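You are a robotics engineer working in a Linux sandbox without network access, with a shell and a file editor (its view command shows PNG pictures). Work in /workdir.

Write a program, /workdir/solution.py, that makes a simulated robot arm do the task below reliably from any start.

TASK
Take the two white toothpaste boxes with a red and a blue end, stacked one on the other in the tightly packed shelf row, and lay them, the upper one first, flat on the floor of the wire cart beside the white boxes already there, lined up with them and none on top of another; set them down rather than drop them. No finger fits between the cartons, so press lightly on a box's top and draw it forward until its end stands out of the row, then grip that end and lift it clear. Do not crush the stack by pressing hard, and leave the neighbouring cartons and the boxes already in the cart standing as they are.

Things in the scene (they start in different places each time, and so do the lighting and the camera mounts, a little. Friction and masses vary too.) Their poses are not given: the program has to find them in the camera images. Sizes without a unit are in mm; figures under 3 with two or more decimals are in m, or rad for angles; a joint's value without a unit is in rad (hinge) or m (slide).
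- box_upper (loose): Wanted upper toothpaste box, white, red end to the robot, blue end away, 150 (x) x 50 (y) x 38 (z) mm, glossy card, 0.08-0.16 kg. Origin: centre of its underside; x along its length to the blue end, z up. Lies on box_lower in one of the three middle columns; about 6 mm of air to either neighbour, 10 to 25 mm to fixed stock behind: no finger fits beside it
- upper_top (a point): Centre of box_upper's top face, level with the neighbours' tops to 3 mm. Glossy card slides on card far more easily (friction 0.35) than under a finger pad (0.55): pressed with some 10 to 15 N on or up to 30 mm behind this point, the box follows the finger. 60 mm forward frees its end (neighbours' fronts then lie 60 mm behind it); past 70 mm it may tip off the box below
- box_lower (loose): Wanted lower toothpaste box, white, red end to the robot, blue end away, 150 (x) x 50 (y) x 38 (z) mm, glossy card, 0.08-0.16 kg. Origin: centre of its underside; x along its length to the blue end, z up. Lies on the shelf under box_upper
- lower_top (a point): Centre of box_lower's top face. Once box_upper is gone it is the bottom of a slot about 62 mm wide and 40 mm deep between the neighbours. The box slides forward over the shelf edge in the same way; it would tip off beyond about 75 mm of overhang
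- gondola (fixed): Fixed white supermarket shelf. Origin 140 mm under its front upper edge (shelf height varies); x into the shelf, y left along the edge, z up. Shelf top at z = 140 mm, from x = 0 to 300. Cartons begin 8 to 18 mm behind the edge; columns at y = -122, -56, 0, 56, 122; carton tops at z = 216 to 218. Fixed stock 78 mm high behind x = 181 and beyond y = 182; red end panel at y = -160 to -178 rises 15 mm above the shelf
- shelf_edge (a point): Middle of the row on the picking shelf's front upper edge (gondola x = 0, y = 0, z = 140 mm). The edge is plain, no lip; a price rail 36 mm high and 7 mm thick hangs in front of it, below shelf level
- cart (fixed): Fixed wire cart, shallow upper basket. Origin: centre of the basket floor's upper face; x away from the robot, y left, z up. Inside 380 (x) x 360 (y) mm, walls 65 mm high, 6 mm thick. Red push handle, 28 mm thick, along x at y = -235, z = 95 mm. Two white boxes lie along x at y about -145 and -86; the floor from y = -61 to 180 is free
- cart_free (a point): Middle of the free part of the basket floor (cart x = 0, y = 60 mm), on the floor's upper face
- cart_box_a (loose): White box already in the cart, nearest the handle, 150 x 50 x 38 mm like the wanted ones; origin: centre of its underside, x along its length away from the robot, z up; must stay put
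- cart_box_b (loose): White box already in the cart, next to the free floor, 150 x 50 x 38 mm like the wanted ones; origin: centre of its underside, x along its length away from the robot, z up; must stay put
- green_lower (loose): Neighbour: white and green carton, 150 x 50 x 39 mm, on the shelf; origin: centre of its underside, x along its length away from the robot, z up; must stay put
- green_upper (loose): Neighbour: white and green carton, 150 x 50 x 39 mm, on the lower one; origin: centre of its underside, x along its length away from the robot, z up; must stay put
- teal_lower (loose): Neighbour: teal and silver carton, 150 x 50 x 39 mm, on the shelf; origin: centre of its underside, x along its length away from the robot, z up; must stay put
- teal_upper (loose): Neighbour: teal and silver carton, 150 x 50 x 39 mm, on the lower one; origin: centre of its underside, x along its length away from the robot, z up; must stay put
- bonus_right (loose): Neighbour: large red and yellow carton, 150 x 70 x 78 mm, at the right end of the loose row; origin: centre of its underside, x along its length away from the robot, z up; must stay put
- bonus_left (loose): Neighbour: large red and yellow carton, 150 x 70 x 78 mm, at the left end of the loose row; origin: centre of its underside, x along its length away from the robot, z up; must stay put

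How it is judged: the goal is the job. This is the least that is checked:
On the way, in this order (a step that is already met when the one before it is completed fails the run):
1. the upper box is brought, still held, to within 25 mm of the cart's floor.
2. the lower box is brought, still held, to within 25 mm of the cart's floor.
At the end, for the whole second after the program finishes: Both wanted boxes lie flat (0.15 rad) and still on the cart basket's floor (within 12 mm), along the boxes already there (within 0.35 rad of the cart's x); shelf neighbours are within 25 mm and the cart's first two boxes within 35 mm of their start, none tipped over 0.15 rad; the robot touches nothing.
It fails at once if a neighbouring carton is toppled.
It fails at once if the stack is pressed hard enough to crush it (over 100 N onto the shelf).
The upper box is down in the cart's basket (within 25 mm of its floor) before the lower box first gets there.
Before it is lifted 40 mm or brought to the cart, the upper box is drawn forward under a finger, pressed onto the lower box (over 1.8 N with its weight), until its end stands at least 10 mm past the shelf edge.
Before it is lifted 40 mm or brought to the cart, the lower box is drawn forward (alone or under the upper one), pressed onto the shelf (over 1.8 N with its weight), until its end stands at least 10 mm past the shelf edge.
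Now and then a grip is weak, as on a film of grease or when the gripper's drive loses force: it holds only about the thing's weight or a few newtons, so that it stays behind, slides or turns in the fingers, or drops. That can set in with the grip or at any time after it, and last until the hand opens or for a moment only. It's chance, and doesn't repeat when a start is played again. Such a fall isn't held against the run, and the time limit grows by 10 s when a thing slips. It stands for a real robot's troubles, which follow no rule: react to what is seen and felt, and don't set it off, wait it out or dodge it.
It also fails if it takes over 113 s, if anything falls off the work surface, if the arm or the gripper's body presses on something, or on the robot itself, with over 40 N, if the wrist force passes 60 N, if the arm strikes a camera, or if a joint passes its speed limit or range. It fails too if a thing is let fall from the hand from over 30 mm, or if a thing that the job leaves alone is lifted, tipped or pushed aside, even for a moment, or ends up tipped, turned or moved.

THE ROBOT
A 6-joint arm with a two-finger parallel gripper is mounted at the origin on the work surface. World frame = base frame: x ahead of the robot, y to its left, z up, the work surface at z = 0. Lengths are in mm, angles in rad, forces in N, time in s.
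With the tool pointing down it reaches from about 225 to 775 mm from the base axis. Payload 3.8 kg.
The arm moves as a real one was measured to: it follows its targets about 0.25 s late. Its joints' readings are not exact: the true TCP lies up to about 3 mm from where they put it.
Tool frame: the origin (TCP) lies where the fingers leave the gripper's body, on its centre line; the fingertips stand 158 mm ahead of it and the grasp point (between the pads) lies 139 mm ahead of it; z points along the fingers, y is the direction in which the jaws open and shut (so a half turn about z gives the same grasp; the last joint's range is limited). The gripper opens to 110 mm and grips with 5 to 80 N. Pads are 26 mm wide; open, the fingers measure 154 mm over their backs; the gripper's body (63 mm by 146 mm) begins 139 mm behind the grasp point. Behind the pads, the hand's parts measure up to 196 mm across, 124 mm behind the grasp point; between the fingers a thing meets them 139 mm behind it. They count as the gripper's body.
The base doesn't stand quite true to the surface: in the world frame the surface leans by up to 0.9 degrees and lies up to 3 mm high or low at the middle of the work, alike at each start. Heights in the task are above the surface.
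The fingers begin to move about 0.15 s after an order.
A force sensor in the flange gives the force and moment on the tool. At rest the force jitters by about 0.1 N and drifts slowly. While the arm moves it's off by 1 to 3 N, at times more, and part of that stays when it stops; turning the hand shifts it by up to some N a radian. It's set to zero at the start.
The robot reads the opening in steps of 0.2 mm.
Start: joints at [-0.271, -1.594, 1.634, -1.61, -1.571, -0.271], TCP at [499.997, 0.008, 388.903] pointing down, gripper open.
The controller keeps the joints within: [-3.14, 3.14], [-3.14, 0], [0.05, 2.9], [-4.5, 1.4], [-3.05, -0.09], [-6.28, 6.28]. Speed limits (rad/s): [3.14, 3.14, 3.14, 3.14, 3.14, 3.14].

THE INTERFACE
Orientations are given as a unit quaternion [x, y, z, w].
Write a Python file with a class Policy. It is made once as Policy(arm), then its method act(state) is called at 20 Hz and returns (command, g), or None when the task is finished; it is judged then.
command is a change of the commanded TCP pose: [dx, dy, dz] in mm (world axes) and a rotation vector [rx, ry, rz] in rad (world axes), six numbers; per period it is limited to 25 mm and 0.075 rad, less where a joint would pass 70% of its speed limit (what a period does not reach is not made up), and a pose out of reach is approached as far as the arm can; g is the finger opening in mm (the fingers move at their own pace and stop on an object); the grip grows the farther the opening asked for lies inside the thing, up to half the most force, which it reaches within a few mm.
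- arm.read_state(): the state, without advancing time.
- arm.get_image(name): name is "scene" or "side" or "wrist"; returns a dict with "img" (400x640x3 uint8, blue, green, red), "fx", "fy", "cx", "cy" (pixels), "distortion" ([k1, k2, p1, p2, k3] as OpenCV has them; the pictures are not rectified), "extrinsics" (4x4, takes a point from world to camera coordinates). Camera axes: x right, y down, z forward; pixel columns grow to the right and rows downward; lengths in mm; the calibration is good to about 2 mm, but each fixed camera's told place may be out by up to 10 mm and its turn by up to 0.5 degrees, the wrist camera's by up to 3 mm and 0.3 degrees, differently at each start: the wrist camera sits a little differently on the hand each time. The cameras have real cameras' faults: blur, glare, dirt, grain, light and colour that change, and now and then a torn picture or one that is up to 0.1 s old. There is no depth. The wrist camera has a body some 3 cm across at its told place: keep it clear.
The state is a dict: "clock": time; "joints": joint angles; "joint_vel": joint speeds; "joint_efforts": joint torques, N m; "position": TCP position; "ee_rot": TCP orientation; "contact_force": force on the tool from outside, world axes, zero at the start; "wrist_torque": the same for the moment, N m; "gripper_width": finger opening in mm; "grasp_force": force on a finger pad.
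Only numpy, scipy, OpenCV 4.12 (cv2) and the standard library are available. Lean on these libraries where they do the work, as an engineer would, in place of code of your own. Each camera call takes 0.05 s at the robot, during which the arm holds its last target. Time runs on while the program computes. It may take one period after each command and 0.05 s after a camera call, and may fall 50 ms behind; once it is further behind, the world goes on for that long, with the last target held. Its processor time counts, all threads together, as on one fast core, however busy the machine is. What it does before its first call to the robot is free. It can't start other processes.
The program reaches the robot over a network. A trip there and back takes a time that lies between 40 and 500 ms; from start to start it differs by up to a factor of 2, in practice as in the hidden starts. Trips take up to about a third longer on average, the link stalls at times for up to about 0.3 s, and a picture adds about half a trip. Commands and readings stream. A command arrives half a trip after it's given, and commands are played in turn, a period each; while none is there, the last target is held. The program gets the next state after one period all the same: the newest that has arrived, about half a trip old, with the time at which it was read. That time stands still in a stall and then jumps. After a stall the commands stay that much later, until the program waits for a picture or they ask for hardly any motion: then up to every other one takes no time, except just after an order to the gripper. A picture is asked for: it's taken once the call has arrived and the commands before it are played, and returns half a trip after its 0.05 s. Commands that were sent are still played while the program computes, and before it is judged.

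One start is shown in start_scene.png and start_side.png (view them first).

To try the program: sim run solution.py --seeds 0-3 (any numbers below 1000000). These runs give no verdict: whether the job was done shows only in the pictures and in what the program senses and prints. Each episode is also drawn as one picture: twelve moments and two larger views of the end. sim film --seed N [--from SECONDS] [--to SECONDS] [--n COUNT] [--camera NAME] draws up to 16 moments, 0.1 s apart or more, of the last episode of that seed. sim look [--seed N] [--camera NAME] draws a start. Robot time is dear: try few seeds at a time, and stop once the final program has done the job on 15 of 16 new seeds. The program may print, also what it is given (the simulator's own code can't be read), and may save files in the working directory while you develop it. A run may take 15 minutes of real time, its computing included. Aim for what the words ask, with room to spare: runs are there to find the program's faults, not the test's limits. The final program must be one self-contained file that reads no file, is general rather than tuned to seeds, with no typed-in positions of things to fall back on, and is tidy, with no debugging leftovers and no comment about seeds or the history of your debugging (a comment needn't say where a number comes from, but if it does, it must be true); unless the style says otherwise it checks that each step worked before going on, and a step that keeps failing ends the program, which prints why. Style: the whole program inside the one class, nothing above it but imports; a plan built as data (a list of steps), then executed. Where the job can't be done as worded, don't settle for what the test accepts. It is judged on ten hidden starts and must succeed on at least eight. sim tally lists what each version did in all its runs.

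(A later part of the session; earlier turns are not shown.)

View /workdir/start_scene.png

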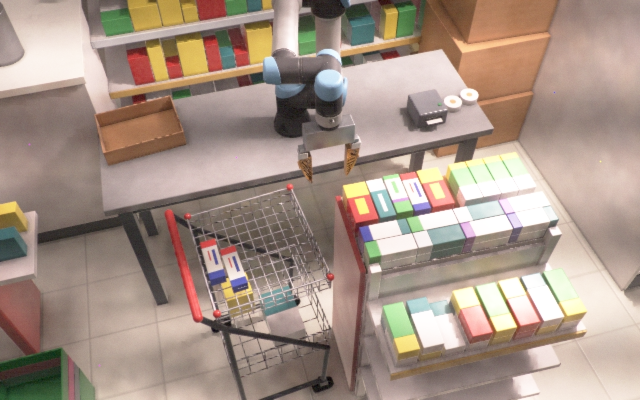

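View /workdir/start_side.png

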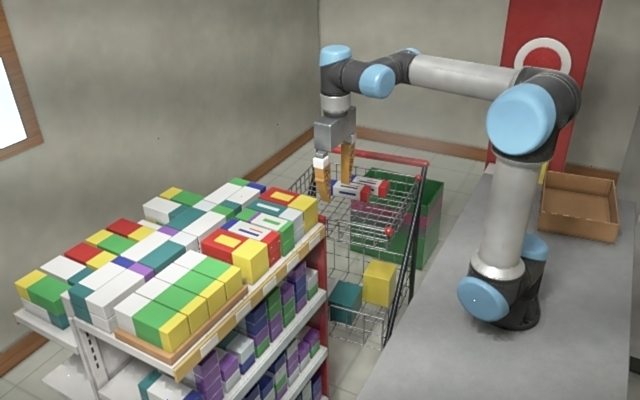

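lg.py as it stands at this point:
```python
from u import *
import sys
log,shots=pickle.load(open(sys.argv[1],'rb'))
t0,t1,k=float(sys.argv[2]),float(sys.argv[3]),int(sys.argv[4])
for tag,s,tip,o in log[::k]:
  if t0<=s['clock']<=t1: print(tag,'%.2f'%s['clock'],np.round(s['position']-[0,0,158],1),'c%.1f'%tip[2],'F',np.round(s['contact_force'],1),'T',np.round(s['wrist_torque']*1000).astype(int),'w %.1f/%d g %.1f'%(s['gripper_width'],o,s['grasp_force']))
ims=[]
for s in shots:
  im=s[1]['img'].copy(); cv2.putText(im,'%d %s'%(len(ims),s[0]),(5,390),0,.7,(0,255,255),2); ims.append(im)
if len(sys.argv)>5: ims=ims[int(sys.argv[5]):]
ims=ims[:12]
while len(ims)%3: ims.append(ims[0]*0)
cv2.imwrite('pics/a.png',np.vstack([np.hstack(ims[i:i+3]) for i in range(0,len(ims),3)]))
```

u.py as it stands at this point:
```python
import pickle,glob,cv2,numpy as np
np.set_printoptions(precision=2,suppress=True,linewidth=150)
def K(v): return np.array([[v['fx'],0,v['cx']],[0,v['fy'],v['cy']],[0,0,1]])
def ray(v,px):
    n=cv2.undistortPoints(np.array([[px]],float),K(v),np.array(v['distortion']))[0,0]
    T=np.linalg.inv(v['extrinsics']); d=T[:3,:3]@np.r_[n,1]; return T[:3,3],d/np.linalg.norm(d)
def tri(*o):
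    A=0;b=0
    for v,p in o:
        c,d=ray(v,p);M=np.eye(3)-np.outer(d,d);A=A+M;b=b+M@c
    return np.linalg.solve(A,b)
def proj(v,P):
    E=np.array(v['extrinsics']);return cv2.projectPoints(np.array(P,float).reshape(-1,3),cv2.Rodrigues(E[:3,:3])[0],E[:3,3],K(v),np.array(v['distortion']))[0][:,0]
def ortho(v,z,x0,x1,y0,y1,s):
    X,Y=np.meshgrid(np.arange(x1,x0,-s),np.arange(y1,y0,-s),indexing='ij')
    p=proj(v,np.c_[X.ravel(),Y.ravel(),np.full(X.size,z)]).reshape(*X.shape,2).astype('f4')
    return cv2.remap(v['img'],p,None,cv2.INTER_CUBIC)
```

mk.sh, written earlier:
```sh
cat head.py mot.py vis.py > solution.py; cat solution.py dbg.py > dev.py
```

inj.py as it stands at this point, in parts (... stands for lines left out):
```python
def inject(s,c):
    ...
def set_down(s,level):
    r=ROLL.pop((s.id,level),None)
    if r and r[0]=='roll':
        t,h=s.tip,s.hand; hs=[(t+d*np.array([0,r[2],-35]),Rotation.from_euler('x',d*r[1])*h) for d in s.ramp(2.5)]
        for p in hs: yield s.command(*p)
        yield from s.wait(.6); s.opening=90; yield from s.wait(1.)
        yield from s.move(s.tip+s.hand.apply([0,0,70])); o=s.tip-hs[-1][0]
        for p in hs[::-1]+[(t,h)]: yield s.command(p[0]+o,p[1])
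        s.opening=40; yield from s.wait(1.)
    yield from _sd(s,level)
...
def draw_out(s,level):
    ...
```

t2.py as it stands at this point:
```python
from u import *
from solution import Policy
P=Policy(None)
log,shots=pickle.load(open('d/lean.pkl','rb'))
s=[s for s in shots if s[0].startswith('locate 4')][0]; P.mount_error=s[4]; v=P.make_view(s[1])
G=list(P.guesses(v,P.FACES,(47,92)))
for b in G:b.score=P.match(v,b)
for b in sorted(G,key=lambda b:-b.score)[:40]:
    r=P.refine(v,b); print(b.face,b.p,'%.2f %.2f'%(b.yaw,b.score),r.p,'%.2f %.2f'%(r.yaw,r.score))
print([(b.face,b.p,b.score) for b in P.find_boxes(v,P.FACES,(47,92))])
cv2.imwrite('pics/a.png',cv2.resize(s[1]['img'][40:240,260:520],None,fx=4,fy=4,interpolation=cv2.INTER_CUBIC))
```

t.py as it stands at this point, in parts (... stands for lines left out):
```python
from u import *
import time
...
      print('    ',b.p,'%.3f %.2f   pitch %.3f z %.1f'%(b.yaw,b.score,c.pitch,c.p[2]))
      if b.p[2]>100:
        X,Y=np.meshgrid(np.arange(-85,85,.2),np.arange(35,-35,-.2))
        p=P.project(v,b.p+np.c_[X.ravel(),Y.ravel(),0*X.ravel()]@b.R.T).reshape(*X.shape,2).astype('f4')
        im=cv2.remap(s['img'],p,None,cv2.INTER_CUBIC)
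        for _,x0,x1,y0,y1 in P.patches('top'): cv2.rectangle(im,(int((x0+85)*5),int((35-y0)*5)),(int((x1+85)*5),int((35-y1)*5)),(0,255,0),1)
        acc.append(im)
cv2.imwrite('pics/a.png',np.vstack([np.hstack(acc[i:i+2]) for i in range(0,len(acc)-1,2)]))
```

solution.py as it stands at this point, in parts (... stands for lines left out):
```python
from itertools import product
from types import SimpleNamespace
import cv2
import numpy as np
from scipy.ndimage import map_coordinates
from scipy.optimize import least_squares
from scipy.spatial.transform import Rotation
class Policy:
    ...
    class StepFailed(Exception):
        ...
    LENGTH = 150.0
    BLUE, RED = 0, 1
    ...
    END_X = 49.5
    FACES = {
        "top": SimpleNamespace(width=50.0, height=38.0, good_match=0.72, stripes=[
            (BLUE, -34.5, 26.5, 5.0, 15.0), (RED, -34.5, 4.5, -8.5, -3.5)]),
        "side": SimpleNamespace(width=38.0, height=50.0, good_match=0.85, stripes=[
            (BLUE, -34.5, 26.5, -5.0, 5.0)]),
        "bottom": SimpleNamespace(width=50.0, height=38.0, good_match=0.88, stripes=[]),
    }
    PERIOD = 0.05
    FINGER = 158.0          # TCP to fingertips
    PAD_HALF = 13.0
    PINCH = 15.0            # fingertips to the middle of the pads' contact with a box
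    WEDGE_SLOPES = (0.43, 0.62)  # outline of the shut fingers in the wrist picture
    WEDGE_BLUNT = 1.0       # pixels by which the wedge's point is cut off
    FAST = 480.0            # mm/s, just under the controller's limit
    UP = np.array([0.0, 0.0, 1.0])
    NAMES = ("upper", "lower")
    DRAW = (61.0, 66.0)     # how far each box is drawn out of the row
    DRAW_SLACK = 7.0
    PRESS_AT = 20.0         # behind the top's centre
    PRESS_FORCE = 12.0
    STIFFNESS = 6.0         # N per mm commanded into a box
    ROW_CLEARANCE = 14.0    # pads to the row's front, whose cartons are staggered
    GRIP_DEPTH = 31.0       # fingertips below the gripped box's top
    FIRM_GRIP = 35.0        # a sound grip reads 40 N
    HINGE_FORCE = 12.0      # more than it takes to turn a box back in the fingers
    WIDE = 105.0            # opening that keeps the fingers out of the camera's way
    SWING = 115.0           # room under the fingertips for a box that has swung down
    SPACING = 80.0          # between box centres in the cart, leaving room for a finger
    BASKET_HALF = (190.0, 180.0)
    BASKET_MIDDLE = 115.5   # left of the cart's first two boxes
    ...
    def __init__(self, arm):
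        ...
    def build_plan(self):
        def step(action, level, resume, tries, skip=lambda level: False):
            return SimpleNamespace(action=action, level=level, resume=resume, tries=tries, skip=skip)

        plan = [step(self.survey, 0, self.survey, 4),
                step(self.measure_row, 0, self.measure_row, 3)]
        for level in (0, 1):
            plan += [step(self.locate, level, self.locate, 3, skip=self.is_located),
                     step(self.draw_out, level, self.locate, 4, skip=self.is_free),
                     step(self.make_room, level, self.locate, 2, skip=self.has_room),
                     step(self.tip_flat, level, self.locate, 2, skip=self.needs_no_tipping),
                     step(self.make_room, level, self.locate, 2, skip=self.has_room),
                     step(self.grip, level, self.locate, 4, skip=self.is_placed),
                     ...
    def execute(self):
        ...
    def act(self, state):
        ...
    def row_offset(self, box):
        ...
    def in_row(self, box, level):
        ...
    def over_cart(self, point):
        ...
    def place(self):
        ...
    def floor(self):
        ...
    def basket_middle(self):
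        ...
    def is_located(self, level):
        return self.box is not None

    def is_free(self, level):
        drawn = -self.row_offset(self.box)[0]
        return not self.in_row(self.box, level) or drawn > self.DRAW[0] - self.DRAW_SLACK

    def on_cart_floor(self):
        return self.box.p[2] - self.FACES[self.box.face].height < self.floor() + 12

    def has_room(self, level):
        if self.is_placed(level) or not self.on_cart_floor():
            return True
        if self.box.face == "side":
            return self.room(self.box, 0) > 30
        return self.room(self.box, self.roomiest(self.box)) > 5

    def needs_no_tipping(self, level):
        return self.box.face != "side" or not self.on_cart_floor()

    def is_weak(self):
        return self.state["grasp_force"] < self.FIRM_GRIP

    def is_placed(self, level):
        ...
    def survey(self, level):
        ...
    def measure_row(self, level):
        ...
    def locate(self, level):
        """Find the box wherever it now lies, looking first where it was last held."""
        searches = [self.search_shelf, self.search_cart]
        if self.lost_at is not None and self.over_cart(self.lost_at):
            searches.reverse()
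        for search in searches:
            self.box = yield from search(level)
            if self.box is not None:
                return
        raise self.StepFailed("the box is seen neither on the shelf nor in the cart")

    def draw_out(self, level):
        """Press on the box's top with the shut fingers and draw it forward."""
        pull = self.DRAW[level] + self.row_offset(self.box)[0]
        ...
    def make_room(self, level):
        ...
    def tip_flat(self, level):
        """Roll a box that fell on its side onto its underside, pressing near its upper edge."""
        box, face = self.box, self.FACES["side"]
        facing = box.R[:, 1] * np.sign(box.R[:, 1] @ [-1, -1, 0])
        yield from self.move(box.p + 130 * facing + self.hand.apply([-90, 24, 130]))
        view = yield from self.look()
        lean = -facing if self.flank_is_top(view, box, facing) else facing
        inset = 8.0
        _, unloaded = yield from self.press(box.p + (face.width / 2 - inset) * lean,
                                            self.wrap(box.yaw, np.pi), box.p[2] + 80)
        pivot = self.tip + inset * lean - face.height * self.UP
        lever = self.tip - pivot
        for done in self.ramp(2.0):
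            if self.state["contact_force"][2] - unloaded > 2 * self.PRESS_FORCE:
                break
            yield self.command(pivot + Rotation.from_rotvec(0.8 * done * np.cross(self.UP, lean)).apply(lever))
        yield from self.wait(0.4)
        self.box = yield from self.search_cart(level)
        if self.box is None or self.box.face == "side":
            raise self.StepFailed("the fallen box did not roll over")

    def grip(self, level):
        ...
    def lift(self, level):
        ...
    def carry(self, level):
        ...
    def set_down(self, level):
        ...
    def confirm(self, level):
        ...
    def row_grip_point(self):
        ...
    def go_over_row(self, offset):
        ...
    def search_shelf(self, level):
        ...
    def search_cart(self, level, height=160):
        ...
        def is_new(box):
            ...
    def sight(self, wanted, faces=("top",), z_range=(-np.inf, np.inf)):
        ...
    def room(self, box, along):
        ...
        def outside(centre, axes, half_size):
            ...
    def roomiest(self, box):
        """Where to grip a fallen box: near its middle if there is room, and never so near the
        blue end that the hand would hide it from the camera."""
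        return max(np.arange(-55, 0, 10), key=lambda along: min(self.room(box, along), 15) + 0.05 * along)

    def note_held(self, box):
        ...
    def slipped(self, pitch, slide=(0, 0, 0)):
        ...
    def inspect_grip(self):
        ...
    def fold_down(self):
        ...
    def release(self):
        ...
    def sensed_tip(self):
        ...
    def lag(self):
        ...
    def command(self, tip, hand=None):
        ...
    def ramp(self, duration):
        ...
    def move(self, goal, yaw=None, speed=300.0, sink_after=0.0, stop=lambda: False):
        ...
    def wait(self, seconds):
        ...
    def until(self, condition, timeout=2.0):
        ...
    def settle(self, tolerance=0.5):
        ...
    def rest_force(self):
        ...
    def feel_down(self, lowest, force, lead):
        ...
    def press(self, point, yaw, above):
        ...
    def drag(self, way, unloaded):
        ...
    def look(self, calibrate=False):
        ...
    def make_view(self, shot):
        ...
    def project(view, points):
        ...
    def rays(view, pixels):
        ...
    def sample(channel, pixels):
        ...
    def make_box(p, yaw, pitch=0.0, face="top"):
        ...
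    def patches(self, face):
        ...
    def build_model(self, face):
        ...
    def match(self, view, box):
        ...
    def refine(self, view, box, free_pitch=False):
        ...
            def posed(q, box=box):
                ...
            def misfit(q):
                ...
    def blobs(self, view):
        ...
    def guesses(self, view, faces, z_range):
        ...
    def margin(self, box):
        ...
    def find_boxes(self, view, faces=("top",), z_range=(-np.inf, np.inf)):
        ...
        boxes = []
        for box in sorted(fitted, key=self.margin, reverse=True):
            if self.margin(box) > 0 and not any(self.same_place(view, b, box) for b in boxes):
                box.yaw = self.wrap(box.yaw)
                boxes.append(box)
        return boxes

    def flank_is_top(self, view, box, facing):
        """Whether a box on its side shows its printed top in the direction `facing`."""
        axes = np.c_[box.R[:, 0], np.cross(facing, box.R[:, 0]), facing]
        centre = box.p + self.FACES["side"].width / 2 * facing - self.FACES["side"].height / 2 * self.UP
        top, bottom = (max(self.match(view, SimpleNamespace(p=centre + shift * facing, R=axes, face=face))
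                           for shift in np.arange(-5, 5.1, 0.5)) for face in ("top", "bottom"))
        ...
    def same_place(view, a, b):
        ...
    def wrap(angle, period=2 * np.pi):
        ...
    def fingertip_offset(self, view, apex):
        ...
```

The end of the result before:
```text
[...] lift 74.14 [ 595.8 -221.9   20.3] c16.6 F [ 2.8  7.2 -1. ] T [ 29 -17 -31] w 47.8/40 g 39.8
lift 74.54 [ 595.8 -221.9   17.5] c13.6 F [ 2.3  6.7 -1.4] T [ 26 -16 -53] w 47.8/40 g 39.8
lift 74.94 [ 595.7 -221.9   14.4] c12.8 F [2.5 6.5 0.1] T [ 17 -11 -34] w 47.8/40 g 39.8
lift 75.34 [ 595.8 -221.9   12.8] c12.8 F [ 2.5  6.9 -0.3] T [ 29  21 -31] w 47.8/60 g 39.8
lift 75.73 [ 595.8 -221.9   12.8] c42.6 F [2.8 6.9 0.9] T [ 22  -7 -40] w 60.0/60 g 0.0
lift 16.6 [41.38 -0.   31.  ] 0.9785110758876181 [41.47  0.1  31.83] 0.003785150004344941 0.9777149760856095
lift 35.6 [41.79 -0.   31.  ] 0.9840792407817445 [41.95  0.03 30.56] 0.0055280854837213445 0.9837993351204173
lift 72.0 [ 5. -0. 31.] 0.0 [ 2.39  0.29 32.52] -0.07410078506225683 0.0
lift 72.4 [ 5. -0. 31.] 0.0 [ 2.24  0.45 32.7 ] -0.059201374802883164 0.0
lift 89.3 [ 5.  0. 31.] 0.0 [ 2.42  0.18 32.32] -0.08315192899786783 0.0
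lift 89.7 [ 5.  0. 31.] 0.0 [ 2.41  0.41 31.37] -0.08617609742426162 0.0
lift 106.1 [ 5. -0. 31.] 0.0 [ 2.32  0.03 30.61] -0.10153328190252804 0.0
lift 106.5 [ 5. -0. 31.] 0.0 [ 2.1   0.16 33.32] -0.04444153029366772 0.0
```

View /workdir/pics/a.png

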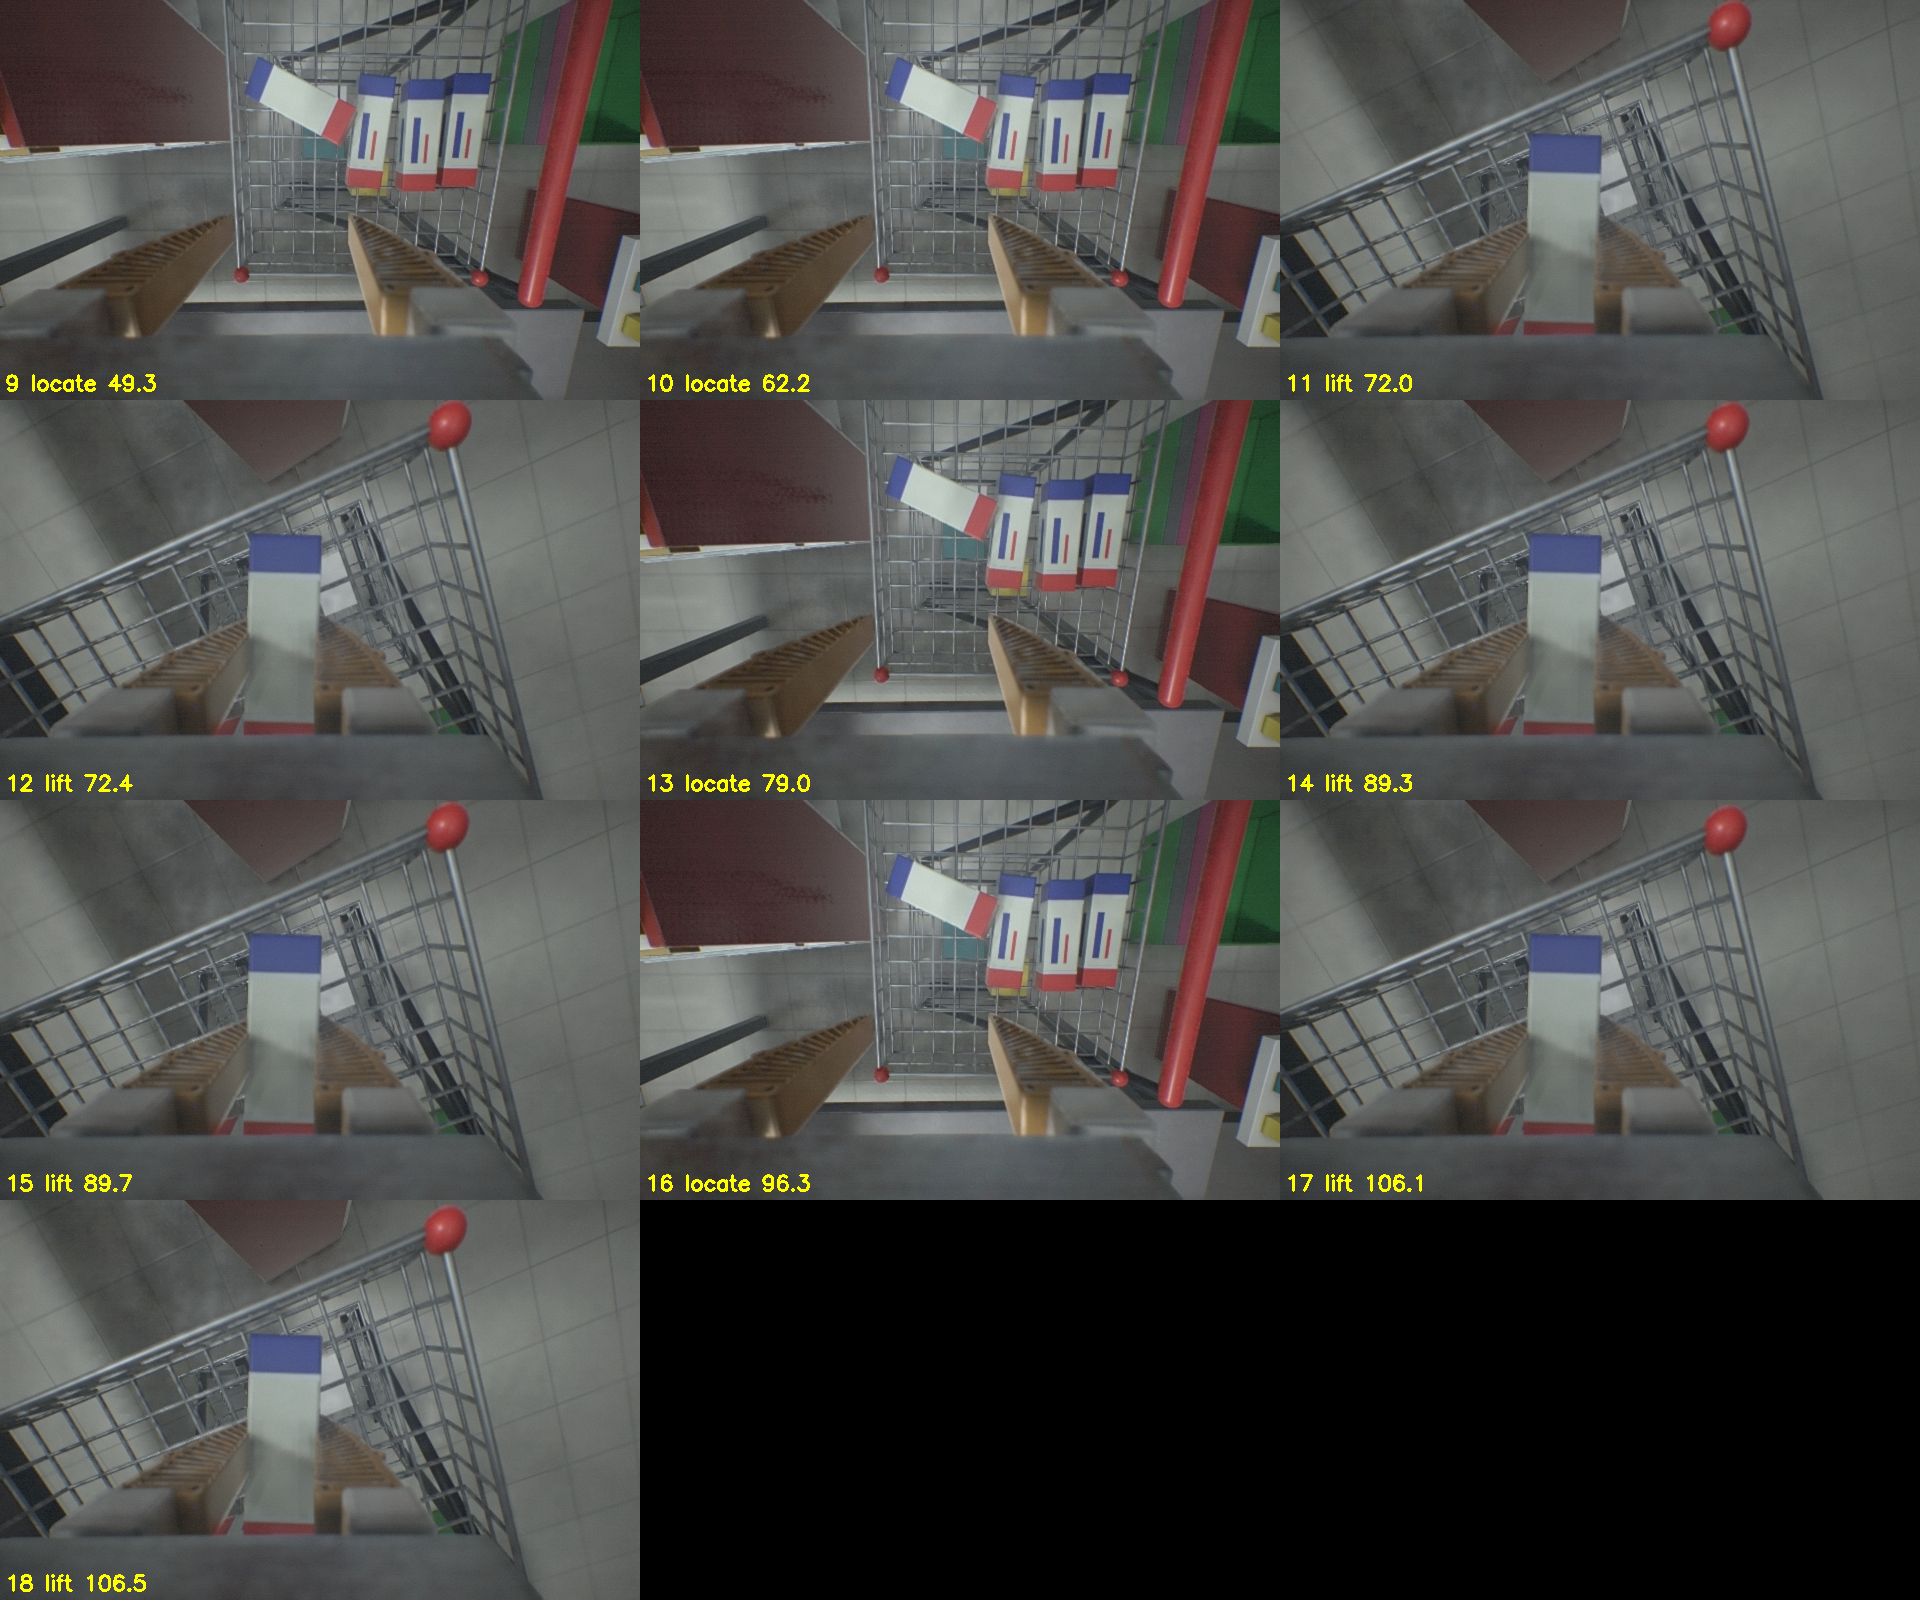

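```bash
cd /workdir; python3 - <<'E'
s=open('mot.py').read()
a=s.index('        """Where to grip a fallen box'); b=s.index('key=lambda along',a)
s=s[:a]+'''        """Where to grip a fallen box: where there is room, as near its middle as leaves the
        red end in the camera's sight."""
        return max(np.arange(-55, -24, 10), '''+s[b:]
open('mot.py','w').write(s)
E
sh mk.sh; cat dev.py - > devi.py <<'E'
_c=Policy.confirm
def confirm(s,level):
    if level==0 and not hasattr(s,'did'):
        s.did=1; pl=s.place(); lean=pl.R[:,1]
        yield from s.press(pl.p+19*lean,pl.yaw,pl.p[2]+30)
        pv=s.tip+6*lean-38*s.UP; lv=s.tip-pv
        for d in s.ramp(2): yield s.command(pv+Rotation.from_rotvec(1.12*d*np.cross(s.UP,lean)).apply(lv))
        yield from s.move(s.tip+25*lean+10*s.UP,speed=50); yield from s.move(s.tip+60*s.UP)
    yield from _c(s,level)
    s.plan[:]=[]
Policy.confirm=confirm
E
sim run devi.py --seeds 1
```

```text
seed 1: ran (36.64 s, 0.28 s of it while the program computed)
  peaks (forces smoothed over 0.04 s; joint_speed as a share of its limit): {'wrist_N': 14.57, 'joint_speed': 0.28}
  printed:
    id 11532
    2.1 survey 0 Fmax 1 gmin 0 (array([ 558.8, -456. ,   45.7]), -0.004, 0.94) (array([ 551.3, -395.4,   46.4]), 0.021, 0.93)
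    4.6 measure_row 0 Fmax 1 gmin 0 top [608.9 265.1 200.8] [0. 0. 0.] 0.107 0.00 sc 0.97 [array([ 2.5, -1.7,  0. ]), array([ 1.3, -2.1,  0. ])]
    13.4 draw_out 0 Fmax 13 gmin 0 top [548.7 257.3 199.2] [-60.7  -1.4  -1.6] 0.114 0.00 sc 0.99
       held [41.3  0.  31. ] 0.000 sc 0.99
    15.5 grip 0 Fmax 2 gmin 0
       held [41.4  0.1 31.8] 0.004 sc 0.98
    17.7 lift 0 Fmax 1 gmin 40
    19.7 carry 0 Fmax -0 gmin 40
       held [41.4  0.2 32.1] -0.001 sc 0.96
    25.6 set_down 0 Fmax 12 gmin 40
    35.2 confirm 0 Fmax 1 gmin 0 (array([ 551.3, -395.4,   46.4]), 0.021, 0.93) (array([ 551.2, -322.1,   47.4]), 0.009, 0.98)
    Both boxes lie in the cart.
seed 1 drawn, picture: /workdir/pics/film_26_1.png
1 run
```

```bash
cd /workdir; python3 lg.py d/r11532.pkl 29 33.5 4 | cut -c1-140; sim film --seed 1 --from 30 --to 33 --n 12 --camera wrist
```

```text
set_down 29.11 [ 550.7 -296.5   44.3] c43.0 F [-1.7  2.7 13.5] T [607 878 -29] w 0.4/0 g 6.9
set_down 29.32 [ 550.7 -296.5   44.3] c43.0 F [-1.6  2.6 13.2] T [585 857 -21] w 0.4/0 g 6.6
set_down 29.52 [ 550.7 -296.5   44.3] c43.1 F [-2.   2.8 14.1] T [662 964 -24] w 0.4/0 g 7.0
set_down 29.72 [ 550.7 -296.5   44.2] c43.3 F [-2.   3.  14.2] T [659 988 -32] w 0.4/0 g 7.1
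set_down 29.92 [ 550.7 -296.4   44.3] c43.5 F [-1.7  1.4 13.7] T [246 899 -21] w 0.4/0 g 6.7
set_down 30.11 [ 550.6 -295.4   44.4] c43.3 F [-1.9 -1.7 12. ] T [-694  602   -4] w 0.4/0 g 5.7
set_down 30.30 [ 550.6 -292.6   44.6] c42.2 F [-1.3 -0.7 12. ] T [-472  567   -6] w 0.4/0 g 5.9
set_down 30.51 [ 550.6 -287.9   44.5] c40.1 F [-0.7  0.5 12.9] T [ 31 565 -23] w 0.4/0 g 6.3
set_down 30.72 [ 550.7 -282.1   43.6] c37.1 F [-1.3  3.  14.2] T [801 538 -12] w 0.4/0 g 6.9
set_down 30.90 [ 550.4 -276.6   41.1] c33.7 F [0.6 0.1 1.5] T [ 146 -112   -3] w 0.4/0 g 0.8
set_down 31.11 [ 550.3 -271.    38. ] c30.4 F [ 0.4  0.5 -0.2] T [ 7  1 -9] w 0.4/0 g 0.0
set_down 31.31 [ 550.2 -266.2   34.8] c27.9 F [ 0.1 -0.4  0. ] T [ 4 -2 17] w 0.4/0 g 0.0
set_down 31.48 [ 550.2 -263.3   32.2] c27.0 F [0.4 0.  0.5] T [-7  8  8] w 0.4/0 g 0.0
set_down 31.70 [ 550.2 -260.5   29.1] c28.4 F [-0.4  0.2  0.3] T [ 0 -9  4] w 0.4/0 g 0.0
set_down 31.92 [ 550.2 -259.    27.6] c31.6 F [ 0.2  0.5 -0.2] T [-36   4 -13] w 0.4/0 g 0.0
set_down 32.12 [ 550.1 -256.2   28.1] c34.9 F [ 0.3 -0.2 -0.7] T [-38   3  -3] w 0.4/0 g 0.0
set_down 32.32 [ 550.1 -249.8   30.6] c36.9 F [-0.3 -0.   0. ] T [ -7 -10   4] w 0.4/0 g 0.0
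set_down 32.52 [ 550.  -242.    33.7] c48.0 F [-0.   0.1  0.1] T [ 21   7 -15] w 0.4/0 g 0.0
set_down 32.71 [ 550.  -236.5   36. ] c79.0 F [-0.3  0.2  0.3] T [31  1  6] w 0.4/0 g 0.0
set_down 32.92 [ 549.9 -234.3   45.1] c97.0 F [ 1.   0.5 -0.5] T [-2 -6 -9] w 0.4/0 g 0.0
confirm 33.11 [ 550.2 -234.1   67.8] c108.8 F [-0.  -0.  -0.7] T [  1 -14  -7] w 0.4/0 g 0.0
confirm 33.29 [ 550.2 -234.    87.7] c116.4 F [ 0.8 -0.1  0.5] T [ -7 -19  -3] w 0.4/105 g 0.0
picture: /workdir/pics/part_1_1.png
```

```bash
cd /workdir; (cat dev.py inj.py; echo "LIGHT=[];ROLL={(11532,0):('roll',1.3,60)};FAULTS={}"; cat <<'E'
_c=Policy.confirm
def confirm(s,level):
    yield from _c(s,level)
    s.plan[:]=[]
Policy.confirm=confirm
E
) | sed 's/r\[2\],-35/r[2],-30/;s/s.opening=90; yield from s.wait(1.)/s.opening=100/;s/apply(\[0,0,70\]))/apply([0,0,60])+[0,0,0])/' > devi.py; sim run devi.py --seeds 1 | grep -v held
```

```text
seed 1: ran (49.43 s, 0.3 s of it while the program computed)
  peaks (forces smoothed over 0.04 s; joint_speed as a share of its limit): {'wrist_N': 12.9, 'joint_speed': 0.28}
  printed:
    id 11532
    2.1 survey 0 Fmax 1 gmin 0 (array([ 558.8, -456. ,   45.7]), -0.004, 0.94) (array([ 551.3, -395.4,   46.4]), 0.021, 0.93)
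    4.6 measure_row 0 Fmax 1 gmin 0 top [608.9 265.1 200.8] [0. 0. 0.] 0.107 0.00 sc 0.97 [array([ 2.5, -1.7,  0. ]), array([ 1.3, -2.1,  0. ])]
    13.4 draw_out 0 Fmax 13 gmin 0 top [548.7 257.3 199.2] [-60.7  -1.4  -1.6] 0.113 0.00 sc 0.99
    15.5 grip 0 Fmax 2 gmin 0
    17.7 lift 0 Fmax 1 gmin 40
    19.7 carry 0 Fmax 0 gmin 40
    27.4 set_down 0 Fmax -0 gmin 0
    27.4 s: set_down (upper box) failed: the box fell from the fingers; trying again
    29.5 locate 0 Fmax 1 gmin 0 top [ 559.9 -243.5   48.6] [-103.1 -500.5 -152.2] -0.082 0.00 sc 0.98
    37.0 grip 0 Fmax 2 gmin 0
    38.9 lift 0 Fmax 1 gmin 40
    39.8 carry 0 Fmax -0 gmin 40
    45.7 set_down 0 Fmax 13 gmin 40
    47.9 confirm 0 Fmax 1 gmin 99 (array([ 551.3, -395.4,   46.4]), 0.021, 0.93) (array([ 551.1, -314.9,   47.5]), 0.004, 0.99)
    Both boxes lie in the cart.
seed 1 drawn, picture: /workdir/pics/film_27_1.png
1 run
```

```bash
cd /workdir; python3 - <<'E'
def rep(a,b):
    global s
    assert s.count(a)==1,(s.count(a),a)
    s=s.replace(a,b)
def deldef(name):
    global s
    i=s.index('\n    def %s('%name); j=min(k for k in (s.find('\n    def ',i+5),s.find('\n    # ---',i),s.find('\n    @',i)) if k>0)
    s=s[:i]+s[j:]
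s=open('mot.py').read()
deldef('tip_flat');deldef('needs_no_tipping');deldef('on_cart_floor')
rep('''                     step(self.tip_flat, level, self.locate, 2, skip=self.needs_no_tipping),
                     step(self.make_room, level, self.locate, 2, skip=self.has_room),
''','')
rep('''        if self.is_placed(level) or not self.on_cart_floor():
            return True
        if self.box.face == "side":
            return self.room(self.box, 0) > 30
        return self.room(self.box, self.roomiest(self.box)) > 5
''','''        on_floor = self.box.p[2] < self.place().p[2] + 12
        return self.is_placed(level) or not on_floor or self.room(self.box, self.roomiest(self.box)) > 5
''')
rep('''            if self.box is not None:
                return
        raise self.StepFailed("the box is seen neither on the shelf nor in the cart")
''','''            if self.box is not None:
                break
        else:
            raise self.StepFailed("the box is seen neither on the shelf nor in the cart")
        if self.box.face == "side":
            raise self.StepFailed("the box has fallen on its side and cannot be laid flat from above")
''')
open('mot.py','w').write(s)
s=open('vis.py').read(); deldef('flank_is_top'); open('vis.py','w').write(s)
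E
sh mk.sh; cat > t5.py <<'E'
from u import *
out=[]
for f,z,c in(('d/lean.pkl',202,(609,265)),('d/r9826.pkl',197,(613,131))):
  log,sh=pickle.load(open(f,'rb'))
  a=[s for s in sh if s[0].startswith('measure')][0]; b=[s for s in sh if s[0].startswith('locate') and s[2][1]>100 and s[2][2]<280][-1]
  A,B=(ortho(s[1],z,c[0]-100,c[0]+100,c[1]-130,c[1]+130,.5) for s in(a,b)); out.append(np.hstack([A,B,cv2.absdiff(A,B)]))
cv2.imwrite('pics/a.png',np.vstack(out))
E
python3 t5.py; sed -n 1,440p solution.py; awk 'length>120' solution.py
```

View /workdir/pics/a.png

```text
from itertools import product
from types import SimpleNamespace

import cv2
import numpy as np
from scipy.ndimage import map_coordinates
from scipy.optimize import least_squares
from scipy.spatial.transform import Rotation


class Policy:
    """Moves two stacked toothpaste boxes from a packed shelf row into a cart.

    The plan is a list of steps. Each step is a generator that yields one command
    per period and raises StepFailed if its check fails; the plan says where to
    resume then. Boxes are found by fitting their print to wrist pictures. A box
    pose is the centre `p` of the face that looks up and axes `R` (x to the blue
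    end, z out of that face). Units are mm, rad, N and s.
    """

    class StepFailed(Exception):
        """A step's check failed; the message says why."""

    LENGTH = 150.0
    BLUE, RED = 0, 1
    # Printed patches as (colour, x from, x to, y from, y to), from the face's centre.
    END_X = 49.5
    FACES = {
        "top": SimpleNamespace(width=50.0, height=38.0, good_match=0.72, stripes=[
            (BLUE, -34.5, 26.5, 5.0, 15.0), (RED, -34.5, 4.5, -8.5, -3.5)]),
        "side": SimpleNamespace(width=38.0, height=50.0, good_match=0.85, stripes=[
            (BLUE, -34.5, 26.5, -5.0, 5.0)]),
        "bottom": SimpleNamespace(width=50.0, height=38.0, good_match=0.88, stripes=[]),
    }

    PERIOD = 0.05
    FINGER = 158.0          # TCP to fingertips
    PAD_HALF = 13.0
    PINCH = 15.0            # fingertips to the middle of the pads' contact with a box
    WEDGE_SLOPES = (0.43, 0.62)  # outline of the shut fingers in the wrist picture
    WEDGE_BLUNT = 1.0       # pixels by which the wedge's point is cut off
    FAST = 480.0            # mm/s, just under the controller's limit
    UP = np.array([0.0, 0.0, 1.0])

    NAMES = ("upper", "lower")
    DRAW = (61.0, 66.0)     # how far each box is drawn out of the row
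    DRAW_SLACK = 7.0
    PRESS_AT = 20.0         # behind the top's centre
    PRESS_FORCE = 12.0
    STIFFNESS = 6.0         # N per mm commanded into a box
    ROW_CLEARANCE = 14.0    # pads to the row's front, whose cartons are staggered
    GRIP_DEPTH = 31.0       # fingertips below the gripped box's top
    FIRM_GRIP = 35.0        # a sound grip reads 40 N
    HINGE_FORCE = 12.0      # more than it takes to turn a box back in the fingers
    WIDE = 105.0            # opening that keeps the fingers out of the camera's way
    SWING = 115.0           # room under the fingertips for a box that has swung down
    SPACING = 80.0          # between box centres in the cart, leaving room for a finger
    BASKET_HALF = (190.0, 180.0)
    BASKET_MIDDLE = 115.5   # left of the cart's first two boxes

    # -------------------------------------------------------------------- plan

    def __init__(self, arm):
        cv2.setNumThreads(1)
        self.arm = arm
        self.models = {face: self.build_model(face) for face in self.FACES}
        self.mount_error = np.zeros(3)
        self.mount_samples = []
        self.state = None
        self.tip = None         # commanded fingertip position
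        self.hand = Rotation.identity()  # commanded turn from pointing straight down
        self.opening = 0.0
        self.surveys = 0
        self.row = None         # the upper box's pose before it is touched
        self.in_cart = []       # boxes in their final place, from the handle leftwards
        self.box = None         # the box being worked on, as last seen
        self.held = None        # its pose relative to the fingertips while gripped
        self.gripped_at = None  # where the fingers took it
        self.lost_at = None     # where the fingers were when it left them
        self.slackened = False  # whether the grip has been weak since the last look
        self.laid = False       # whether it has been set down in the cart
        self.plan = self.build_plan()
        self.commands = self.execute()

    def build_plan(self):
        def step(action, level, resume, tries, skip=lambda level: False):
            return SimpleNamespace(action=action, level=level, resume=resume, tries=tries, skip=skip)

        plan = [step(self.survey, 0, self.survey, 4),
                step(self.measure_row, 0, self.measure_row, 3)]
        for level in (0, 1):
            plan += [step(self.locate, level, self.locate, 3, skip=self.is_located),
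                     step(self.draw_out, level, self.locate, 4, skip=self.is_free),
                     step(self.make_room, level, self.locate, 2, skip=self.has_room),
                     step(self.grip, level, self.locate, 4, skip=self.is_placed),
                     step(self.lift, level, self.locate, 4, skip=self.is_placed),
                     step(self.carry, level, self.locate, 3, skip=self.is_placed),
                     step(self.set_down, level, self.locate, 3, skip=self.is_placed),
                     step(self.confirm, level, self.locate, 3)]
        return plan

    def execute(self):
        self.tip = self.sensed_tip()
        index = 0
        while index < len(self.plan):
            step = self.plan[index]
            index += 1
            if step.skip(step.level):
                continue
            try:
                yield from step.action(step.level)
            except self.StepFailed as reason:
                step.tries -= 1
                print(f"{self.state['clock']:.1f} s: {step.action.__name__} ({self.NAMES[step.level]} box) "
                      f"failed: {reason}; {'trying again' if step.tries else 'giving up'}")
                if not step.tries:
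                    return
                self.box = None
                index = [(s.action, s.level) for s in self.plan].index((step.resume, step.level))
        print("Both boxes lie in the cart.")

    def act(self, state):
        self.state = state
        if self.held is not None:
            self.slackened |= self.is_weak()
            if state["gripper_width"] < self.FACES[self.held.face].width - 7:
                self.held, self.lost_at = None, self.sensed_tip()
        return next(self.commands, None)

    # -------------------------------------------------------------- conditions

    def row_offset(self, box):
        return (box.p - self.row.p) @ self.row.R

    def in_row(self, box, level):
        x, y, z = self.row_offset(box)
        return -110 < x < 30 and abs(y) < 25 and abs(z + level * self.FACES["top"].height) < 18

    def over_cart(self, point):
        return np.linalg.norm((point - self.place().p)[:2]) < np.linalg.norm((point - self.row.p)[:2])

    def place(self):
        """The pose meant for the next box: beside the last one in the cart."""
        place = self.make_box(self.in_cart[-1].p, np.mean([box.yaw for box in self.in_cart[:2]]))
        place.p += self.SPACING * place.R[:, 1]
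        return place

    def floor(self):
        return self.in_cart[-1].p[2] - self.FACES["top"].height

    def basket_middle(self):
        return (self.in_cart[0].p + self.in_cart[1].p) / 2 + self.BASKET_MIDDLE * self.place().R[:, 1]

    def is_located(self, level):
        return self.box is not None

    def is_free(self, level):
        drawn = -self.row_offset(self.box)[0]
        return not self.in_row(self.box, level) or drawn > self.DRAW[0] - self.DRAW_SLACK

    def has_room(self, level):
        on_floor = self.box.p[2] < self.place().p[2] + 12
        return self.is_placed(level) or not on_floor or self.room(self.box, self.roomiest(self.box)) > 5

    def is_weak(self):
        return self.state["grasp_force"] < self.FIRM_GRIP

    def is_placed(self, level):
        place = self.place()
        off = np.abs((self.box.p - place.p) @ place.R)
        return (self.laid and self.box.face != "side" and np.all(off < [25, 18, 8])
                and abs(self.wrap(self.box.yaw - place.yaw)) < 0.12 and abs(self.box.pitch) < 0.1)

    # ------------------------------------------------------------------- steps

    def survey(self, level):
        """From high above, find the wanted stack and the two boxes in the cart."""
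        self.surveys += 1
        yield from self.move(self.tip + (120 if self.surveys == 1 else 25) * np.array([0.2, 0, 1]))
        view = yield from self.look(calibrate=True)
        boxes = sorted(self.find_boxes(view), key=lambda b: b.p[2])
        if boxes:
            self.row = boxes.pop()
            self.in_cart = sorted((b for b in boxes if b.p[2] < self.row.p[2] - 60), key=lambda b: b.p[1])
        if len(self.in_cart) != 2:
            raise self.StepFailed("the stack and the cart's two boxes were not all seen")
        _, apart, uneven = (self.in_cart[1].p - self.in_cart[0].p) @ self.place().R
        if not 48 < apart < 72 or abs(uneven) > 7:
            raise self.StepFailed("the cart's two boxes were not seen side by side")

    def measure_row(self, level):
        """Fix the row's frame from a close look at the upper box."""
        yield from self.go_over_row([-90, 24, 65])
        view = yield from self.look(calibrate=True)
        boxes = [b for b in self.find_boxes(view) if np.linalg.norm(b.p - self.row.p) < 30]
        if not boxes or boxes[0].score < 0.85:
            raise self.StepFailed("the upper box was not seen clearly")
        self.row = self.box = boxes[0]

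    def locate(self, level):
        """Find the box wherever it now lies, looking first where it was last held."""
        searches = [self.search_shelf, self.search_cart]
        if self.lost_at is not None and self.over_cart(self.lost_at):
            searches.reverse()
        for search in searches:
            self.box = yield from search(level)
            if self.box is not None:
                break
        else:
            raise self.StepFailed("the box is seen neither on the shelf nor in the cart")
        if self.box.face == "side":
            raise self.StepFailed("the box has fallen on its side and cannot be laid flat from above")

    def draw_out(self, level):
        """Press on the box's top with the shut fingers and draw it forward."""
        pull = self.DRAW[level] + self.row_offset(self.box)[0]
        above = self.row.p[2] + 20
        top, unloaded = yield from self.press(self.box.p + self.PRESS_AT * self.box.R[:, 0], self.row.yaw, above)
        yield from self.drag(-pull * self.row.R[:, 0], unloaded)
        yield from self.move([*self.tip[:2], above], speed=150)
        yield from self.move([*self.row_grip_point()[:2], above])
        self.opening = self.FACES["top"].width + 26
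        self.box = yield from self.sight(lambda b: self.in_row(b, level), [self.box.face])
        if self.box is None or not self.is_free(level):
            raise self.StepFailed("the box did not follow the finger far enough")
        self.box.p[2] = top

    def make_room(self, level):
        """Drag a box that fell close to a wall or another box onto the open floor of the cart."""
        place, above = self.place(), self.box.p[2] + 50
        last, left = self.in_cart[-1].p, place.R[:, 1]
        to_wall = (self.basket_middle() - last) @ left + self.BASKET_HALF[1]
        goal = last + (self.FACES["top"].width / 2 + to_wall) / 2 * left
        _, unloaded = yield from self.press(self.box.p, self.wrap(self.box.yaw, np.pi), above)
        yield from self.drag((goal - self.box.p) * [1, 1, 0], unloaded)
        self.box = yield from self.search_cart(level)
        if self.box is None or not self.has_room(level):
            raise self.StepFailed("there is still no room beside the fallen box")

    def grip(self, level):
        """Grip the end that stands out of the row, or a stray box where there is room."""
        box, face = self.box, self.FACES[self.box.face]
        if self.in_row(box, level):
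            along = (self.row_grip_point() - box.p) @ self.row.R[:, 0]
            point = box.p + along * box.R[:, 0]
            self.opening = face.width + 26
            yield from self.move([*point[:2], self.row.p[2] + 15], box.yaw)
            yield from self.until(lambda: self.state["gripper_width"] > self.opening - 3)
            yield from self.move(point - self.GRIP_DEPTH * self.UP, speed=120)
        else:
            point = box.p + self.roomiest(box) * box.R[:, 0]
            self.opening = face.width + 16
            yield from self.move([*point[:2], self.tip[2]], box.yaw)
            yield from self.move(point + 4 * self.UP)
            unloaded = yield from self.rest_force()
            stop = yield from self.feel_down(point[2] - self.GRIP_DEPTH, unloaded + 4, lead=4.5)
            if stop is not None:
                yield from self.move([*self.tip[:2], stop + 3])
        yield from self.settle(1.5)
        self.opening = face.width - 10
        yield from self.until(lambda: self.state["gripper_width"] < face.width + 1)
        yield from self.wait(0.25)
        if self.is_weak() or abs(self.state["gripper_width"] - face.width) > 5:
            reason = f"poor grip ({self.state['grasp_force']:.0f} N at {self.state['gripper_width']:.0f} mm)"
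            yield from self.release()
            raise self.StepFailed(reason)
        self.gripped_at, self.laid = self.tip, False
        self.note_held(box)

    def lift(self, level):
        """Raise the box a little and see that it comes along, then so high that it would clear
        everything if it swung down. A box that slips on the way is put back."""
        gripped = self.held
        obstacles = self.place() if self.over_cart(self.tip) else self.row
        yield from self.move(self.tip + 14 * self.UP)
        seen = yield from self.inspect_grip()
        if seen and abs(self.held.p[2] - gripped.p[2]) < 10 and abs(self.held.pitch - gripped.pitch) < 0.09:
            yield from self.move([*self.tip[:2], obstacles.p[2] + self.SWING], stop=lambda: self.slackened)
            if not self.slackened:
                return
        yield from self.move([*self.tip[:2], min(self.tip[2], self.gripped_at[2] + self.GRIP_DEPTH + 4)],
                             speed=150, stop=lambda: self.held is None)
        yield from self.settle(3.0)
        if self.held is not None:
            yield from self.feel_down(self.gripped_at[2], self.HINGE_FORCE, lead=4.0)
        yield from self.release()
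        raise self.StepFailed("the box slipped in the fingers")

    def carry(self, level):
        """Take the box to above its place in the cart."""
        place = self.place()
        goal = place.p - place.R @ self.held.p
        yield from self.move([*goal[:2], place.p[2] + self.SWING], place.yaw, speed=self.FAST, sink_after=0.6)
        if self.held is None:
            raise self.StepFailed("the box fell from the fingers")

    def set_down(self, level):
        """Lower the box until the cart's floor is felt, then let go. If the grip weakens, get
        low at once and look again how the box sits."""
        place, floor = self.place(), self.floor()
        low = floor + 50
        yield from self.until(lambda: self.is_weak() or self.lag() < 3)
        if self.held is not None and self.is_weak():
            yield from self.move([*self.tip[:2], low], speed=220, stop=lambda: self.held is None)
        for looks_left in (1, 0):
            seen = yield from self.inspect_grip()
            if self.held is None:
                break
            if not seen and self.slackened:  # a box that hangs straight down shows no print
                self.held = self.slipped(1.45)
            if abs(self.held.pitch) > 0.08:
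                yield from self.fold_down()
                yield from self.feel_down(floor + 5, self.HINGE_FORCE, lead=3.0)
                break
            goal = place.p - place.R @ self.held.p
            goal[2] = floor + self.FACES[self.held.face].height - self.held.p[2]
            yield from self.move([*goal[:2], self.tip[2]], place.yaw)
            yield from self.move(goal + 6 * self.UP, speed=220,
                                 stop=lambda: looks_left and self.slackened and self.tip[2] < low)
            if not (looks_left and self.slackened):
                unloaded = yield from self.rest_force()
                yield from self.feel_down(max(goal[2] - 8, floor), min(unloaded, 3) + 2.5, lead=2.0)
                break
        if self.held is None:
            raise self.StepFailed("the box fell from the fingers")
        yield from self.release()
        self.laid = True

    def confirm(self, level):
        """See that the box lies flat and in line beside the others."""
        self.box = yield from self.search_cart(level, height=70)
        if self.box is None or not self.is_placed(level):
            raise self.StepFailed("the box does not lie in its place")
        self.in_cart.append(self.box)
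        self.box, self.lost_at, self.laid = None, None, False

    # ---------------------------------------------------------- parts of steps

    def row_grip_point(self):
        return self.row.p - (self.LENGTH / 2 + self.ROW_CLEARANCE + self.PAD_HALF) * self.row.R[:, 0]

    def go_over_row(self, offset):
        """Rise, then cross to `offset` in the row's frame."""
        goal = self.row.p + self.row.R @ offset
        yield from self.move([*self.tip[:2], max(self.tip[2], goal[2])], speed=self.FAST)
        yield from self.move(goal, self.row.yaw, speed=self.FAST)

    def search_shelf(self, level):
        yield from self.go_over_row([-95, 10, 55])
        self.opening = self.WIDE
        box = yield from self.sight(lambda b: self.in_row(b, level))
        if box is None:
            yield from self.move(self.tip + self.row.R @ [0, -50, 80])
            box = yield from self.sight(lambda b: self.in_row(b, level) or 15 < self.row_offset(b)[2] < 65,
                                        self.FACES, self.row.p[2] + np.array([-40, 50]))
        return box

    def search_cart(self, level, height=160):
        place = self.place()
        goal = place.p + place.R @ [-80, 15, height]
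        yield from self.move([*self.tip[:2], max(self.tip[2], goal[2])])
        self.opening = self.WIDE
        yield from self.move(goal, place.yaw, speed=self.FAST, sink_after=0.6)

        def is_new(box):
            return (-12 < box.p[2] - place.p[2] < 70
                    and all(np.linalg.norm((box.p - known.p) * [1, 1, 1.3]) > 41 for known in self.in_cart))

        return (yield from self.sight(is_new, self.FACES, place.p[2] + np.array([0, 45])))

    def sight(self, wanted, faces=("top",), z_range=(-np.inf, np.inf)):
        """The best-matching box that passes `wanted`; a doubtful picture is taken again."""
        found = []
        for _ in range(2):
            view = yield from self.look()
            found += filter(wanted, self.find_boxes(view, faces, z_range))
            if any(box.score > 0.9 for box in found):
                break
        return max(found, key=self.margin, default=None)

    def room(self, box, along):
        """Free space outside fingers that straddle a fallen box `along` its length."""
        reach = self.FACES[box.face].width / 2 + 15
        fingers = box.p + np.array([[along + x, y, 0] for x in (-self.PAD_HALF, self.PAD_HALF)
                                    for y in (-reach, reach)]) @ box.R.T

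        def outside(centre, axes, half_size):
            return (np.abs((fingers - centre) @ axes)[:, :2] - half_size).max(axis=1)

        if not self.over_cart(box.p):
            return np.inf
        gaps = [outside(other.p, other.R, [self.LENGTH / 2, self.FACES["top"].width / 2]).min()
                for other in self.in_cart if other.p[2] > fingers[0, 2] - self.GRIP_DEPTH]
        return min(gaps + [-outside(self.basket_middle(), self.place().R, self.BASKET_HALF).max()])

    def roomiest(self, box):
        """Where to grip a fallen box: where there is room, as near its middle as leaves the
        red end in the camera's sight."""
        return max(np.arange(-55, -24, 10), key=lambda along: min(self.room(box, along), 15) + 0.05 * along)

    def note_held(self, box):
        self.held = self.make_box(self.hand.inv().apply(box.p - self.tip), 0.0, box.pitch, box.face)
        self.slackened = self.is_weak()

    def slipped(self, pitch, slide=(0, 0, 0)):
        """The held pose after turning to `pitch` between the pads and sliding along its own axes."""
        pinch = self.PINCH * self.UP
        box = self.make_box(pinch, 0.0, pitch, self.held.face)
        box.p += box.R @ ((self.held.p - pinch) @ self.held.R + slide)
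        return box

    def inspect_grip(self):
        """Measure how the box sits in the fingers; returns whether it was seen there."""
        for _ in range(2):
            view = yield from self.look()
            if self.held is None:
                return False
            turned = (self.slipped(pitch, (x, 0, z))
                      for pitch in np.arange(0, 1.55, 0.1) for x in (0, 8, 16, 24) for z in (0, -10, -20))
            for poses, enough in (([self.held], 0.88), (turned, 0.7)):
                guesses = [self.make_box(self.tip + self.hand.apply(b.p), self.hand.as_rotvec()[2], b.pitch, b.face)
                           for b in poses]
                guesses.sort(key=lambda b: -self.match(view, b))
                box = max((self.refine(view, b, free_pitch=True) for b in guesses[:3]), key=lambda b: b.score)
                if box.score > enough:
                    self.note_held(box)
                    return True
        return False

    def fold_down(self):
        """Stand a box that has turned in the fingers on its low edge and swing it down about
        that edge. The hand leans with it at first, so that it cannot jam upright."""
        place, held = self.place(), self.held
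        end = np.copysign(self.LENGTH / 2, held.pitch)
        edge = np.r_[(place.p + end * place.R[:, 0])[:2], self.floor()]
        lever = (self.PINCH * self.UP - held.p) @ held.R - [end, 0, -self.FACES[held.face].height]
        poses = []
        for done in np.r_[0, self.ramp(0.6 + 1.4 * abs(held.pitch))]:
            pinch = edge + self.make_box(edge, place.yaw, held.pitch * (1 - done)).R @ lever + 12 * self.UP
            hand = Rotation.from_euler("ZY", [place.yaw, -1.4 * held.pitch * done * (1 - done)])
```

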